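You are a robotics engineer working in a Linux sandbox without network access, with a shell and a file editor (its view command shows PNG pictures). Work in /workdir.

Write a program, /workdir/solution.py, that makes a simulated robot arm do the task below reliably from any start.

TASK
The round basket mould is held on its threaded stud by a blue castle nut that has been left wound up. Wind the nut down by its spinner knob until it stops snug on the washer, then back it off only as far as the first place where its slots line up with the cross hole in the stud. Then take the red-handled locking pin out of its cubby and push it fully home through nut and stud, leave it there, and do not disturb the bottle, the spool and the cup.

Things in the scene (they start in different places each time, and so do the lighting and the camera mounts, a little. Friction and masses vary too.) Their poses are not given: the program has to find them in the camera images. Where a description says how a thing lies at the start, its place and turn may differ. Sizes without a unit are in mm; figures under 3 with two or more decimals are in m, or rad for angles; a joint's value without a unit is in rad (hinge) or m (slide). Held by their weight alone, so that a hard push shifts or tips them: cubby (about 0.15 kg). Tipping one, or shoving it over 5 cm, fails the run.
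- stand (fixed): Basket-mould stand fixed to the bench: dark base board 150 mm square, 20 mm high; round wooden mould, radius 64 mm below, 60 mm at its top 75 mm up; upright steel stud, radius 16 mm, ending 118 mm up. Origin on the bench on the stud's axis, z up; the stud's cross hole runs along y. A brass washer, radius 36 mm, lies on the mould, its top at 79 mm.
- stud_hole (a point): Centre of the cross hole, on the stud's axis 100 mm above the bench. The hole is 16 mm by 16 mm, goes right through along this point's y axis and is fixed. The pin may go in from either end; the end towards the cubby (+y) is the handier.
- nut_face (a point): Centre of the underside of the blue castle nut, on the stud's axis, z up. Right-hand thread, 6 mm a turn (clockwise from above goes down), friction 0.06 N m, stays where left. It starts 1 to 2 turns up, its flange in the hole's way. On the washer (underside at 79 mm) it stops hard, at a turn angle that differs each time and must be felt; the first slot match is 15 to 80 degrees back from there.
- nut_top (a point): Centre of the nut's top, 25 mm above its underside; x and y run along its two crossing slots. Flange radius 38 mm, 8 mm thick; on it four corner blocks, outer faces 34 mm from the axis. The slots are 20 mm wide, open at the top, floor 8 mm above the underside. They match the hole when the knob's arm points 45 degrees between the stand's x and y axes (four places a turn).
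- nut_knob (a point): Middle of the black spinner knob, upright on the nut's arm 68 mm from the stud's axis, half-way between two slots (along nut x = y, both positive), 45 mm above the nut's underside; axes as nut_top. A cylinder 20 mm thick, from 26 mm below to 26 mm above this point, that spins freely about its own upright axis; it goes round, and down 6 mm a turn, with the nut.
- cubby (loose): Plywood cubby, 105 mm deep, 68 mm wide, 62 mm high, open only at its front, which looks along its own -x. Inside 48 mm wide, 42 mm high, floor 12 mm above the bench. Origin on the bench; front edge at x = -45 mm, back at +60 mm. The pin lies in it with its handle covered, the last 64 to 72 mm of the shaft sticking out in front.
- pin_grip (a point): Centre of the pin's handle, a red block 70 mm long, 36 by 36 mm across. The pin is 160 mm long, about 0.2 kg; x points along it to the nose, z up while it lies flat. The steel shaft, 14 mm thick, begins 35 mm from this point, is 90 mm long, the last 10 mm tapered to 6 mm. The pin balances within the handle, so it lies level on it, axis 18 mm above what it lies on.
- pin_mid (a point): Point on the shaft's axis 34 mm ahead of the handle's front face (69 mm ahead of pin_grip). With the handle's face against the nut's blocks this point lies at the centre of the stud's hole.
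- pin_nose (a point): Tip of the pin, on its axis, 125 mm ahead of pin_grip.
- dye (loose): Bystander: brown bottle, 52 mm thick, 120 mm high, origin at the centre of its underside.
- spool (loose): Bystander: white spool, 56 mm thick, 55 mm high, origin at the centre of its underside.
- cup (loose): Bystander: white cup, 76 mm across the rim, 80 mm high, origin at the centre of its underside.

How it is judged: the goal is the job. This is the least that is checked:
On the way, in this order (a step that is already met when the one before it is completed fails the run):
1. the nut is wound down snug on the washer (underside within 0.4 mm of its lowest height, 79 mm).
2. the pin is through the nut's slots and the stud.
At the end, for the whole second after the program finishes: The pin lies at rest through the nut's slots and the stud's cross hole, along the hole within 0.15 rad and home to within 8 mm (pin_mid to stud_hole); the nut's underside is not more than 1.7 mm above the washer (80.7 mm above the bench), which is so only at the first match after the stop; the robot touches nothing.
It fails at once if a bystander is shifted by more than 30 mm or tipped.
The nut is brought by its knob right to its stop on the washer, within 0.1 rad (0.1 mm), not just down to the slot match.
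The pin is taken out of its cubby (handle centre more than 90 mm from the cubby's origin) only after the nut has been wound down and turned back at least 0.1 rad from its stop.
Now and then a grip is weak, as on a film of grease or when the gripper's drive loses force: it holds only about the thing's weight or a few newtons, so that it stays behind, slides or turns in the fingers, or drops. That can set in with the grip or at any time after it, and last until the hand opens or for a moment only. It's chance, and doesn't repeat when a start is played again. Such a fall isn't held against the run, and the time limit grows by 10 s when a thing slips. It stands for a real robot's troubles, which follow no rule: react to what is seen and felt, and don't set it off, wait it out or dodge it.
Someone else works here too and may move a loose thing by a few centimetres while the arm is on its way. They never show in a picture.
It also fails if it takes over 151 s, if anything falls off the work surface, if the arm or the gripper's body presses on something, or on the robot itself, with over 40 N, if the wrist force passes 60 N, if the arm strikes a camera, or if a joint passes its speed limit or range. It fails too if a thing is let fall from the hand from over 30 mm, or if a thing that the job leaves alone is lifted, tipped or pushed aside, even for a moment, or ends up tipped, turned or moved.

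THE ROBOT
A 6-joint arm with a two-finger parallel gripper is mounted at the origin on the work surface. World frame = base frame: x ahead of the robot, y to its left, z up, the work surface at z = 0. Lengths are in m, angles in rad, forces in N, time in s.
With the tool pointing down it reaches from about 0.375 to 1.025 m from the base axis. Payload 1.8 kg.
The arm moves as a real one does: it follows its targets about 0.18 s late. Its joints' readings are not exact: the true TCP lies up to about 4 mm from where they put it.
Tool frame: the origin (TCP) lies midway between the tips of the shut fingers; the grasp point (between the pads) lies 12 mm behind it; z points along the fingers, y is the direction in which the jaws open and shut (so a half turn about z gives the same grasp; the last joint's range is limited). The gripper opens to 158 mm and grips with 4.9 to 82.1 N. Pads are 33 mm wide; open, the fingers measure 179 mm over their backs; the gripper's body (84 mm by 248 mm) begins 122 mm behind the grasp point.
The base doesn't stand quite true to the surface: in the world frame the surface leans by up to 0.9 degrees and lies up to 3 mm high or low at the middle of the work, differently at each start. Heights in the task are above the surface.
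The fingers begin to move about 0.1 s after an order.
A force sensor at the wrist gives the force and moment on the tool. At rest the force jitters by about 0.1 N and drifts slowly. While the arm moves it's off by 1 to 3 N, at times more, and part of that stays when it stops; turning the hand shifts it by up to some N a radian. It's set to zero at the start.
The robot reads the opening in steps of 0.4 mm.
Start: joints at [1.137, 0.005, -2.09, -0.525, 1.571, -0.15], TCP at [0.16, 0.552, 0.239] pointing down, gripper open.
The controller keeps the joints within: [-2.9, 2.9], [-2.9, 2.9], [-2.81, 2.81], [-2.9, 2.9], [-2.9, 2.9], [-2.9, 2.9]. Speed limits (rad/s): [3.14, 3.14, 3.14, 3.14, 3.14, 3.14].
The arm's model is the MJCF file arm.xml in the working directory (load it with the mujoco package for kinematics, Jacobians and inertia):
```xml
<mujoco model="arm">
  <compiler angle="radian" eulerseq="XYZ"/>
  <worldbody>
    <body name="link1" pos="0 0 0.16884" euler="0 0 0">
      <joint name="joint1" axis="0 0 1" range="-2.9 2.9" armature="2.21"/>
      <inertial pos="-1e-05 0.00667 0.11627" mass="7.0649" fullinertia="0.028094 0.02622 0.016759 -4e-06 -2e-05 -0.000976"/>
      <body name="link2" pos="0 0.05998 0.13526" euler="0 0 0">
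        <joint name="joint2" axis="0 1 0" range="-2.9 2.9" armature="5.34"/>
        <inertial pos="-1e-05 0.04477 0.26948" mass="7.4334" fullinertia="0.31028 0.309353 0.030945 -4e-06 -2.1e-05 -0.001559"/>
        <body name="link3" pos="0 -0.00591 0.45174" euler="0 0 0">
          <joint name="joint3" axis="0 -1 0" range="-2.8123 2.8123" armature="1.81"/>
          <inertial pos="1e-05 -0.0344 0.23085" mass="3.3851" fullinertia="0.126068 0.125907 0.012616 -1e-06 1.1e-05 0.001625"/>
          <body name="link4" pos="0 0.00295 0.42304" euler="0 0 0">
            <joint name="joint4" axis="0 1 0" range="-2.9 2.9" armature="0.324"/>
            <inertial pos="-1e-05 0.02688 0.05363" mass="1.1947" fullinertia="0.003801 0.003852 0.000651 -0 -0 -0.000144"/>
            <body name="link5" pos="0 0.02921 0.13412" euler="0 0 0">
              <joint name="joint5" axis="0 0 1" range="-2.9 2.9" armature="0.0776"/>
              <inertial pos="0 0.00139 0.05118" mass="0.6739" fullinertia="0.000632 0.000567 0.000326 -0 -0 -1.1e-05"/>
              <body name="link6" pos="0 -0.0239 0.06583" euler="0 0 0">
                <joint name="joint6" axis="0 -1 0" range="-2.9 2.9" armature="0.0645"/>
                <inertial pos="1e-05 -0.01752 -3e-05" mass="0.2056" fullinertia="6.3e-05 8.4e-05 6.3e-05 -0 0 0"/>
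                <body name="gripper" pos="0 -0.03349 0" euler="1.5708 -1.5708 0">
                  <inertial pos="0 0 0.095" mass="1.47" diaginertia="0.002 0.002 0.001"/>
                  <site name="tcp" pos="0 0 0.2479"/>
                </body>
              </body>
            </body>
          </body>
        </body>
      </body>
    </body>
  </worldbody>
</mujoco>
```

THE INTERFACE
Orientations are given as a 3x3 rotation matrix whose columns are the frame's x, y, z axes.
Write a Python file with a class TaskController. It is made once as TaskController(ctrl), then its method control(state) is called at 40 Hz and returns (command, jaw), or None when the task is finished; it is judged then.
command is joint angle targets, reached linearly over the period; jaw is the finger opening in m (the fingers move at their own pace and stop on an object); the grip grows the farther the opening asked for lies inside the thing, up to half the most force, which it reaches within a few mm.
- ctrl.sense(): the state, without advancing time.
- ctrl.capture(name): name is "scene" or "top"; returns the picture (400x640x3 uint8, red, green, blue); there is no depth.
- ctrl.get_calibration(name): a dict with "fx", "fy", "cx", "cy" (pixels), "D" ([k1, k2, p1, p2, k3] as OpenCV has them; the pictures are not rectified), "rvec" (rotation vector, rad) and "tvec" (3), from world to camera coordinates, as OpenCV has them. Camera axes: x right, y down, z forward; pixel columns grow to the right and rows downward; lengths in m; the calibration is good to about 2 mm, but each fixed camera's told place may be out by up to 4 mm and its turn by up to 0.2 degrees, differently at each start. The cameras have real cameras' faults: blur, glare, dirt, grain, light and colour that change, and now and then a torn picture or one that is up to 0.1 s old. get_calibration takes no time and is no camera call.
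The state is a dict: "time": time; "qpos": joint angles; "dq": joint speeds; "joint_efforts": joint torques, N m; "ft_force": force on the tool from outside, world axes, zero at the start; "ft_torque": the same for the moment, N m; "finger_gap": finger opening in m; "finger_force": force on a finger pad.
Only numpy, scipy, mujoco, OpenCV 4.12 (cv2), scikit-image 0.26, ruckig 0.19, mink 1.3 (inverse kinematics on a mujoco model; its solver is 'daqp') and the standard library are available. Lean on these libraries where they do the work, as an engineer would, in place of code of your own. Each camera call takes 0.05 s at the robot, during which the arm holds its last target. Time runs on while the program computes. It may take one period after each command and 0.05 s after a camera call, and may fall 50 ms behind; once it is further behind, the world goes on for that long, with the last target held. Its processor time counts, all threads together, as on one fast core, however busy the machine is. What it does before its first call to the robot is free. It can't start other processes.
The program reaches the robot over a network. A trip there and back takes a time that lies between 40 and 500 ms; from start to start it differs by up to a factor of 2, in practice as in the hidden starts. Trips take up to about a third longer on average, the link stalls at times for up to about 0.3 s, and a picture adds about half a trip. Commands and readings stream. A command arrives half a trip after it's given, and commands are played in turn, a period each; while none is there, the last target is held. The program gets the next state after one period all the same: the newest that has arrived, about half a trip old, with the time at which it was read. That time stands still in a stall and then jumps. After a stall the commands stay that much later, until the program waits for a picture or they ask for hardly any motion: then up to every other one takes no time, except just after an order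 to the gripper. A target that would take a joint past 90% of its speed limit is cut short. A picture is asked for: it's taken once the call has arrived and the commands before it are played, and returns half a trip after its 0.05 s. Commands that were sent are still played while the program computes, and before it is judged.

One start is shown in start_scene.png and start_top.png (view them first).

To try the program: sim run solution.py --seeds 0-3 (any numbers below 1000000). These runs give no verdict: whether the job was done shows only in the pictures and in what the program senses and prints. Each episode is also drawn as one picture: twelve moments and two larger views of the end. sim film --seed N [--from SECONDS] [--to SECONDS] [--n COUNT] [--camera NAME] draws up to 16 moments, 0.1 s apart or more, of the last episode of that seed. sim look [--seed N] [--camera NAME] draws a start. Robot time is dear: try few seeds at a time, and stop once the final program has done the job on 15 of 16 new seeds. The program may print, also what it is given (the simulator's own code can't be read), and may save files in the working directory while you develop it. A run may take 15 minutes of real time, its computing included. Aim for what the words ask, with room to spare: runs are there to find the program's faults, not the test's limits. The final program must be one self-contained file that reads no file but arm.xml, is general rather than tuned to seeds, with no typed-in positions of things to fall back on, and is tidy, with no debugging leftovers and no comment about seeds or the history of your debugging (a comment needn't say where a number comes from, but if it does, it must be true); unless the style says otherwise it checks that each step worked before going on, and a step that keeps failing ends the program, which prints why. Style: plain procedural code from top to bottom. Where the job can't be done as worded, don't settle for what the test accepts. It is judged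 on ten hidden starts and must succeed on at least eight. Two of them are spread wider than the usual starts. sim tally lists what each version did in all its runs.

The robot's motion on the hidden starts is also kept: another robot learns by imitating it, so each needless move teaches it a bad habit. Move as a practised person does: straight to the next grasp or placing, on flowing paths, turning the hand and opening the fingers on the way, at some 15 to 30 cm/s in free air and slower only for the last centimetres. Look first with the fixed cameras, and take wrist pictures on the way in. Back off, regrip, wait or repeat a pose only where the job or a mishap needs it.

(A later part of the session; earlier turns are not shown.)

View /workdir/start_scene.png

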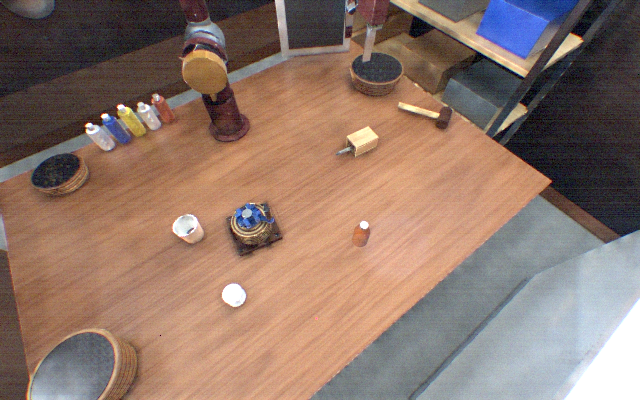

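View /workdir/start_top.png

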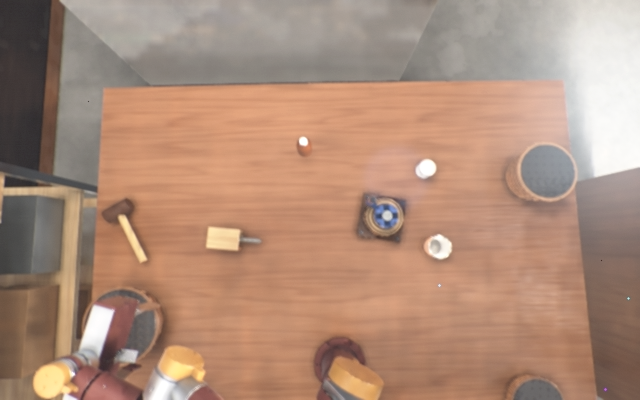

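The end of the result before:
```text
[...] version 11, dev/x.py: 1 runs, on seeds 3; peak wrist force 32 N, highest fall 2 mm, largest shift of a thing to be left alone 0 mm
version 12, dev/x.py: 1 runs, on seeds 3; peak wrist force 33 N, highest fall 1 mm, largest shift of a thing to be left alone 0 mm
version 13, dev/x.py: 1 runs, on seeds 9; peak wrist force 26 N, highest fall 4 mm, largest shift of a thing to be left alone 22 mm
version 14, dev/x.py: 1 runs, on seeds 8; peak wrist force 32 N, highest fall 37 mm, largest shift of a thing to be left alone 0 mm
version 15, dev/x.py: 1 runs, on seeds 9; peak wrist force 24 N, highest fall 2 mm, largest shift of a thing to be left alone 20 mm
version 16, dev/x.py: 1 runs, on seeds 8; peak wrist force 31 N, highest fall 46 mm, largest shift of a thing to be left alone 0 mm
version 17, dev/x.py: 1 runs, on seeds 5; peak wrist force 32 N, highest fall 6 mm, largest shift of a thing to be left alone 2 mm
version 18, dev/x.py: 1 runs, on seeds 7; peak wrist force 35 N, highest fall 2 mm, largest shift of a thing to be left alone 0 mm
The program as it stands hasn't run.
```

```bash
cd /workdir && cat dev/vp.py dev/tv.py dev/hook.py dev/fault.py; python -c "
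import pickle
d=pickle.load(open('data/s0.pkl','rb')); print(type(d), [type(x) for x in d] if not isinstance(d,dict) else d.keys())"; sim --help
```

```text
import sys,pickle; sys.path.insert(0,'.')
from solution import *
def views(s,k): return [SimpleNamespace(**d) for d in pickle.load(open(f'data/pics{s}.pkl','rb'))[0][k][2]]
def crop(v,xyz,shape=None,h=45,k=5,mask=True):
    c=project(v,np.array(xyz,float)).astype(int)-h; c=np.maximum(c,0)
    im=cv2.resize(v.image[c[1]:c[1]+2*h,c[0]:c[0]+2*h],None,fx=k,fy=k,interpolation=cv2.INTER_CUBIC)
    if mask:
        m=cv2.resize(v.clear[c[1]:c[1]+2*h,c[0]:c[0]+2*h],None,fx=k,fy=k,interpolation=cv2.INTER_NEAREST)
        cv2.drawContours(im,cv2.findContours(1-m,cv2.RETR_LIST,cv2.CHAIN_APPROX_NONE)[0],-1,(0,255,255),1)
    for n,p in shape or []:
        q=((project(v,p)-c+.5)*k-.5)*16
        cv2.polylines(im,[cv2.convexHull(q.astype('i4'))],True,(0,255,0),1,cv2.LINE_AA,4)
    return im
def save(rows,f='pics/p.png'): cv2.imwrite(f,np.vstack([np.hstack(r) for r in rows])[:,:,::-1])
import sys,pickle,time; sys.path.insert(0,'.')
from solution import *
np.set_printoptions(precision=4,suppress=True,linewidth=200)
for s in range(12):
    d=pickle.load(open(f'data/s{s}.pkl','rb'))
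    for i in range(2):
        V=[make_view(d['img'][n][i],d['cal'][n]) for n in('top','scene')]
        t=time.process_time(); p,sl,sh=find_stand(V); t1=time.process_time()
        c,ch=find_cubby(V,distance_from(p[:2])>.15,np.radians(np.arange(0,360,12))); t2=time.process_time()
        print(s,p[:2],np.degrees(p[2:4]).round(1),p[4].round(4),((sl[0]-sl[1])*1e3).round(1),sh.round(2),'|',c,ch.round(2),'%.2f %.2f'%(t1-t,t2-t1))
    e=(distance_from(p[:2]) > 0.085) & (distance_from(c[:2]) > 0.075)&(distance_from(c[:2] + 0.085 * unit(c[2])) > 0.040)
    sc=SimpleNamespace(stand=p,cubby=c,bystanders=find_bystanders(V,e)); p[3]=p[2]+np.pi/4
    t=time.process_time(); xy,h,rest=plan_draw(sc,pin_in_cubby(c),.085)
    print('     side',np.degrees(choose_side(sc)).round(),'swing',(h[-1]-h[0]).round(2),'exit',xy[-1],'rest',rest[0],'rel',(rest[0]-p[:2])@turn(p[2]),np.degrees(wrap(rest[1]-p[2]+np.pi/2)).round(),rest[2].round(2),'%.2f'%(time.process_time()-t))

# ---- dev logging
import pickle as _pk, time as _tm, os as _os
_LOG=[];_PICS=[];_EV=[];_TAG=['']
np.set_printoptions(precision=4,suppress=True,linewidth=200)
_send=send
def send(arm,pose):
    yield from _send(arm,pose)
    _LOG.append(dict(arm.state,cmd=arm.pose.copy(),qc=arm.q.copy(),jaw=arm.jaw,tcp=arm.at.copy(),tag=_TAG[-1]))
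def _t(): return _LOG[-1]['time'] if _LOG else 0
_look=look
def look(arm,*c):
    v=_look(arm,*c); _PICS.append((_t(),c,[dict(vars(x)) for x in v])); return v
def _wrapg(n):
    f=globals()[n]
    def g(*a,**k):
        _TAG.append(n); t=_t(); i=len(_LOG)
        try: r=yield from f(*a,**k)
        finally: _TAG.pop()
        pk=max([np.linalg.norm(l['ft_force']) for l in _LOG[i:]]+[0])
        print('%5.1f-%5.1f %s peak %.0f'%(t,_t(),n,pk), r if isinstance(r,(float,np.ndarray,tuple)) else '')
        if n=='wind_down':
            sc,o=a[1],a[2]; tn=(sc.safe_angle+2*np.pi-.05-r)/2/np.pi
            print('   turns %.3f true z %.1f seen z %.1f  centre err'%(tn,79+6*tn,sc.stand[4]*1e3),((o.centre-sc.stand[:2])*1e3).round(1),'backoff deg %.1f'%np.degrees((sc.stand[2]+np.pi/4-r)%(np.pi/2)))
            _EV.append(('z',79+6*tn,o.centre.copy()))
        if n=='set_nut': _EV.append(('set',a[1].stand.copy(),a[1].match)); print('   match',a[1].match,a[1].stand)
        if n=='push_in': print('   end tcp',a[0].at,'F',a[0].force.round(1))
        return r
    globals()[n]=g
for _n in('take_knob','wind_down','turn_to','set_nut','draw_pin','take_handle','carry_to_hole','push_in','leave_pin','lay_down','recover_pin','go_to_cubby'): _wrapg(_n)
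def _wrapf(n):
    f=globals()[n]
    def g(*a,**k):
        t=_tm.process_time(); r=f(*a,**k); _EV.append((n,len(_PICS)-1,_pk.loads(_pk.dumps(r))))
        o=(r[0],r[2]) if n=='find_stand' else (r[0][-1],r[1][-1],r[2]) if n=='plan_draw' else (r[0],r[2]) if n=='fit_shape' else r
        if n!='fit_shape' or a[1] is pinned_shape: print('     ',n,o,'cpu %.2f'%(_tm.process_time()-t))
        return r
    globals()[n]=g
for _n in('find_stand','find_cubby','find_knob','fit_pin','find_pin','choose_side','plan_draw','fit_shape'): _wrapf(_n)
_job=job
def job(ctrl,state):
    try: yield from _job(ctrl,state)
    finally:
        k=int(abs(ctrl.get_calibration('top')['tvec'][0])*1e6)
        _pk.dump(_LOG,open('/workdir/data/new_log.pkl','wb')); _pk.dump((_PICS,_EV),open('/workdir/data/new_pics.pkl','wb'))
_job2=job
def job(ctrl,state):
    yield from _job2(ctrl,state)
    w=[(l['tag'],round(l['time'],1)) for l in _LOG if l['jaw']<.03 and abs(l['jaw']-.0195)>.001 and 0<l['finger_force']<35]
    print('slack:',w[:1],w[-1:],len(w))

_F={'on':None,'done':set(),'n':0}
_control=TaskController.control
def _ctl(self,state):
    r=_control(self,state)
    if r is None or not _LOG: return r
    q,jaw=r; tag=_TAG[-1]; l=_LOG[-1]
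    if _F['on'] and jaw>_F['jaw0']+.003: _F['on']=None
    for name,(tg,cond,val,dur) in FAULTS.items():
        if name not in _F['done'] and tag==tg and not _F['on'] and cond(l):
            _F.update(on=name,jaw0=jaw,n=0); _F['done'].add(name); print('%.1f INJECT'%_t(),name); break
    if _F['on']:
        _F['n']+=1
        if _F['n']<=FAULTS[_F['on']][3]: jaw=FAULTS[_F['on']][2]
        else: _F['on']=None
    return q,jaw
TaskController.control=_ctl
def _since(tag,pred=lambda l:True):
    n=0
    for l in reversed(_LOG):
        if l['tag']!=tag or not pred(l): break
        n+=1
    return n
ALL=dict(knob=('wind_down',lambda l:_since('wind_down')>260,.06,999),
 half=('draw_pin',lambda l:_since('draw_pin',lambda l:l['finger_force']>35)>20,.03,999),
 droop=('carry_to_hole',lambda l:l['cmd'][2]>.05,.0362,8),
 drop=('carry_to_hole',lambda l:l['cmd'][2]>.09,.05,999),
 late=('push_in',lambda l:_since('push_in')>48,.05,999),
 deep=('push_in',lambda l:_since('push_in')>120,.0364,999))
ALL.update(grease=('carry_to_hole',lambda l:True,.03588,9999),blip=('carry_to_hole',lambda l:l['cmd'][2]>.07,.03597,5))
_ctl2=TaskController.control
def _ctl3(self,state):
    if _F['done']&{'grease','blip'} and .0345<state['finger_gap']<.0366 and _TAG[-1] in('carry_to_hole','push_in','lay_down','recover_pin'): state=dict(state,finger_force=41.)
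    return _ctl2(self,state)
TaskController.control=_ctl3
_gtc=go_to_cubby
def go_to_cubby(arm,scene):
    if MOVE: scene.cubby[:3]+=MOVE
    yield from _gtc(arm,scene)
MOVE=None
<class 'dict'> dict_keys(['cal', 'img'])
usage: sim [-h] {run,look,film,tally} ...

positional arguments:
  {run,look,film,tally}

options:
  -h, --help            show this help message and exit
```

```bash
cd /workdir && cat > dev/by2.py <<'E'
import sys; sys.path.insert(0,'dev')
from vp import *
import os
sets=[]
for s in range(12):
    d=pickle.load(open(f'data/s{s}.pkl','rb'))
    for i in range(2):
        sets.append((f's{s}.{i}',[make_view(d['img'][n][i],d['cal'][n]) for n in('top','scene')]))
for s in (0,1,2,3,4,5,6,7,8,9,11):
    try:
        V=views(s,0)
        if len(V)==2: sets.append((f'p{s}',V))
    except Exception as e: print(s,e)
out=[]
for n,V in sets:
    p=find_stand(V)[0]; c=find_cubby(V,distance_from(p[:2])>.15,np.radians(np.arange(0,360,12)))[0]
    out.append((n,[vars(v) for v in V],p,c))
pickle.dump(out,open('data/bysets.pkl','wb'))
E
python dev/by2.py
cat > dev/by3.py <<'E'
import sys; sys.path.insert(0,'dev')
from vp import *
for n,V,p,c in sorted(pickle.load(open('data/bysets.pkl','rb')),key=lambda x:int(x[0][1:].split('.')[0])):
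    V=[SimpleNamespace(**v) for v in V]; sc=SimpleNamespace(stand=p,cubby=c)
    b=find_bystanders(V,open_bench(sc)); print(n,[x[0].round(3).tolist()+[x[2]] for x in b])
E
python dev/by3.py
python - <<'E'
import sys; sys.path.insert(0,'dev')
from vp import *
D=pickle.load(open('data/bysets.pkl','rb'))
rows=[]
for nm in('p5','s3.0'):
  n,V,p,c=[d for d in D if d[0]==nm][0]; V=[SimpleNamespace(**v) for v in V]
  r=[]
  for v in V:
    pl=plan_view(v,.062); r.append(np.clip(128+pl*150,0,255).astype('u1')); r.append(np.repeat(np.clip(np.maximum(pl[...,2],0)*300,0,255).astype('u1')[...,None],3,2))
  rows.append([cv2.resize(x,None,fx=1.6,fy=1.6) for x in r])
save(rows)
E
```

View /workdir/pics/p.png

```text
s0.0 [[0.604, -0.348, 0.08], [0.32, -0.336, 0.08], [0.748, 0.076, 0.12]]
s0.1 [[0.604, -0.348, 0.08], [0.32, -0.332, 0.08], [0.748, 0.076, 0.12]]
p0 [[0.604, -0.348, 0.08], [0.32, -0.336, 0.08], [0.748, 0.076, 0.12]]
s1.0 [[0.392, -0.372, 0.08], [0.62, -0.356, 0.08], [0.724, 0.096, 0.12]]
s1.1 [[0.392, -0.372, 0.08], [0.62, -0.356, 0.08], [0.724, 0.096, 0.12]]
p1 [[0.392, -0.372, 0.08], [0.62, -0.356, 0.08], [0.724, 0.096, 0.12]]
s2.0 [[0.596, -0.356, 0.08], [0.392, -0.376, 0.08], [0.792, 0.092, 0.12]]
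s2.1 [[0.596, -0.356, 0.08], [0.392, -0.376, 0.08], [0.792, 0.092, 0.12]]
p2 [[0.596, -0.356, 0.08], [0.392, -0.376, 0.08], [0.792, 0.092, 0.12]]
s3.0 [[0.688, -0.384, 0.08], [0.404, -0.368, 0.08], [0.788, 0.104, 0.12]]
s3.1 [[0.688, -0.384, 0.08], [0.404, -0.368, 0.08], [0.788, 0.104, 0.12]]
p3 [[0.688, -0.384, 0.08], [0.404, -0.368, 0.08], [0.788, 0.104, 0.12]]
s4.0 [[0.672, -0.368, 0.08], [0.4, -0.348, 0.08], [0.764, 0.056, 0.12]]
s4.1 [[0.672, -0.368, 0.08], [0.4, -0.348, 0.08], [0.764, 0.056, 0.12]]
p4 [[0.672, -0.368, 0.08], [0.4, -0.348, 0.08], [0.764, 0.056, 0.12]]
s5.0 [[0.6, -0.3, 0.08], [0.532, 0.096, 0.08], [0.748, 0.132, 0.12]]
s5.1 [[0.6, -0.3, 0.08], [0.436, -0.376, 0.08], [0.748, 0.132, 0.12]]
p5 [[0.6, -0.3, 0.08], [0.532, 0.096, 0.08], [0.748, 0.132, 0.12]]
s6.0 [[0.568, -0.38, 0.08], [0.384, -0.376, 0.08], [0.732, 0.148, 0.12]]
s6.1 [[0.568, -0.38, 0.08], [0.384, -0.372, 0.08], [0.732, 0.148, 0.12]]
p6 [[0.568, -0.38, 0.08], [0.384, -0.376, 0.08], [0.732, 0.148, 0.12]]
s7.0 [[0.596, -0.356, 0.08], [0.392, -0.368, 0.08], [0.78, 0.12, 0.12]]
s7.1 [[0.596, -0.356, 0.08], [0.392, -0.368, 0.08], [0.78, 0.12, 0.12]]
p7 [[0.596, -0.356, 0.08], [0.392, -0.368, 0.08], [0.78, 0.12, 0.12]]
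s8.0 [[0.592, -0.352, 0.08], [0.336, -0.392, 0.08], [0.744, 0.068, 0.12]]
s8.1 [[0.592, -0.348, 0.08], [0.336, -0.392, 0.08], [0.744, 0.068, 0.12]]
p8 [[0.592, -0.352, 0.08], [0.336, -0.392, 0.08], [0.744, 0.068, 0.12]]
s9.0 [[0.668, -0.328, 0.08], [0.424, -0.396, 0.08], [0.744, 0.08, 0.12]]
s9.1 [[0.668, -0.328, 0.08], [0.428, -0.4, 0.08], [0.744, 0.08, 0.12]]
p9 [[0.668, -0.328, 0.08], [0.424, -0.396, 0.08], [0.744, 0.08, 0.12]]
s10.0 [[0.356, -0.396, 0.08], [0.68, -0.352, 0.08], [0.8, 0.044, 0.12]]
s10.1 [[0.356, -0.396, 0.08], [0.68, -0.352, 0.08], [0.8, 0.044, 0.12]]
s11.0 [[0.568, -0.372, 0.08], [0.416, -0.396, 0.08], [0.744, 0.076, 0.12]]
s11.1 [[0.572, -0.376, 0.08], [0.416, -0.4, 0.08], [0.744, 0.076, 0.12]]
p11 [[0.568, -0.372, 0.08], [0.416, -0.396, 0.08], [0.744, 0.076, 0.12]]
```

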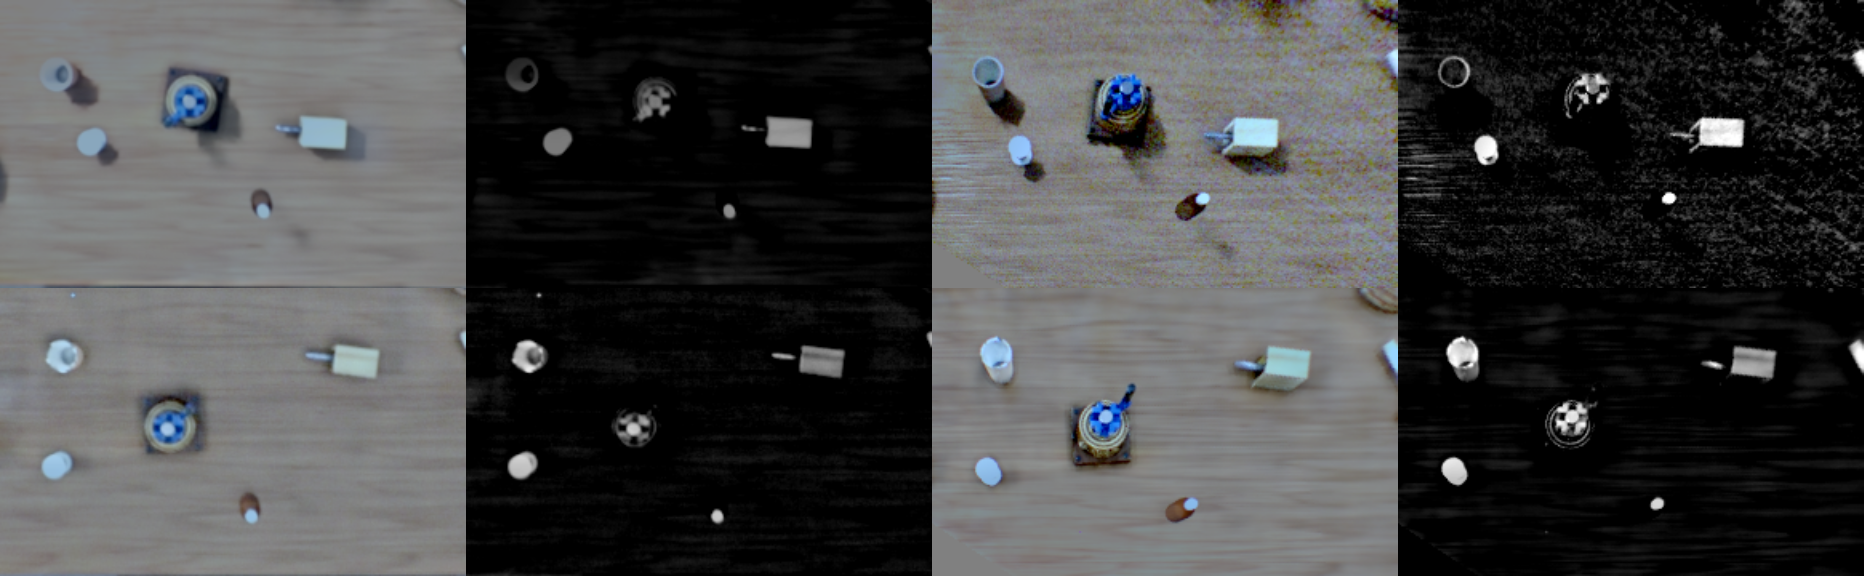

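```bash
cd /workdir && cat > dev/by4.py <<'E'
import sys; sys.path.insert(0,'dev')
from vp import *
F=dict(b=lambda p:p[...,2], bp=lambda p:np.maximum(p[...,2],0), br=lambda p:np.maximum(p[...,2]-p[...,0],0), b2r=lambda p:np.maximum(2*p[...,2]-p[...,0],0), b3r=lambda p:np.maximum(3*p[...,2]-2*p[...,0],0))
R={k:[] for k in F};Hh={k:[] for k in F}
for n,V,p,c in pickle.load(open('data/bysets.pkl','rb')):
    V=[SimpleNamespace(**v) for v in V]; sc=SimpleNamespace(stand=p,cubby=c); ob=open_bench(sc)
    X,Y=GRID[...,0],GRID[...,1]
    cup=(Y<-.28)&(Y>-.43)&(X<.47)&(X>.29); sp=(Y<-.28)&(Y>-.43)&(X>.53)&(X<.72); bo=(X>.7)&(X<.83)&(Y>0)&(Y<.18)
    for k,f in F.items():
        lo=agree([spots(f(plan_view(v,.062)),.032) for v in V])*ob; hi=agree([spots(f(plan_view(v,.12)),.014) for v in V])*ob
        a,b,d=best_cell(lo*cup),best_cell(lo*sp),best_cell(hi*bo)
        rest=(distance_from(a)>.065)&(distance_from(b)>.065)
        R[k].append(min((lo*cup).max(),(lo*sp).max())/(lo*rest).max()); Hh[k].append((hi*bo).max()/(hi*rest*(distance_from(d)>.04)).max())
for k in F: print(k,np.sort(R[k])[:8].round(2),np.sort(Hh[k])[:8].round(2))
E
python dev/by4.py
```

```text
b [0.99 0.99 1.03 1.15 1.15 1.18 1.41 1.41] [1.5  1.5  1.53 1.53 1.54 1.54 1.55 1.56]
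bp [0.72 0.72 0.73 1.18 1.19 1.19 1.41 1.41] [1.34 1.34 1.36 1.47 1.47 1.47 1.47 1.54]
br [1.35 1.35 1.39 1.55 1.55 1.57 1.6  1.6 ] [1.13 1.22 1.35 1.35 1.37 1.38 1.39 1.41]
b2r [1.04 1.04 1.05 1.55 1.55 1.55 1.56 1.56] [1.57 1.57 1.71 1.72 1.72 1.77 1.77 1.79]
b3r [1.17 1.17 1.19 1.56 1.56 1.57 1.6  1.61] [1.48 1.63 1.73 1.73 1.75 1.75 1.77 1.78]
```

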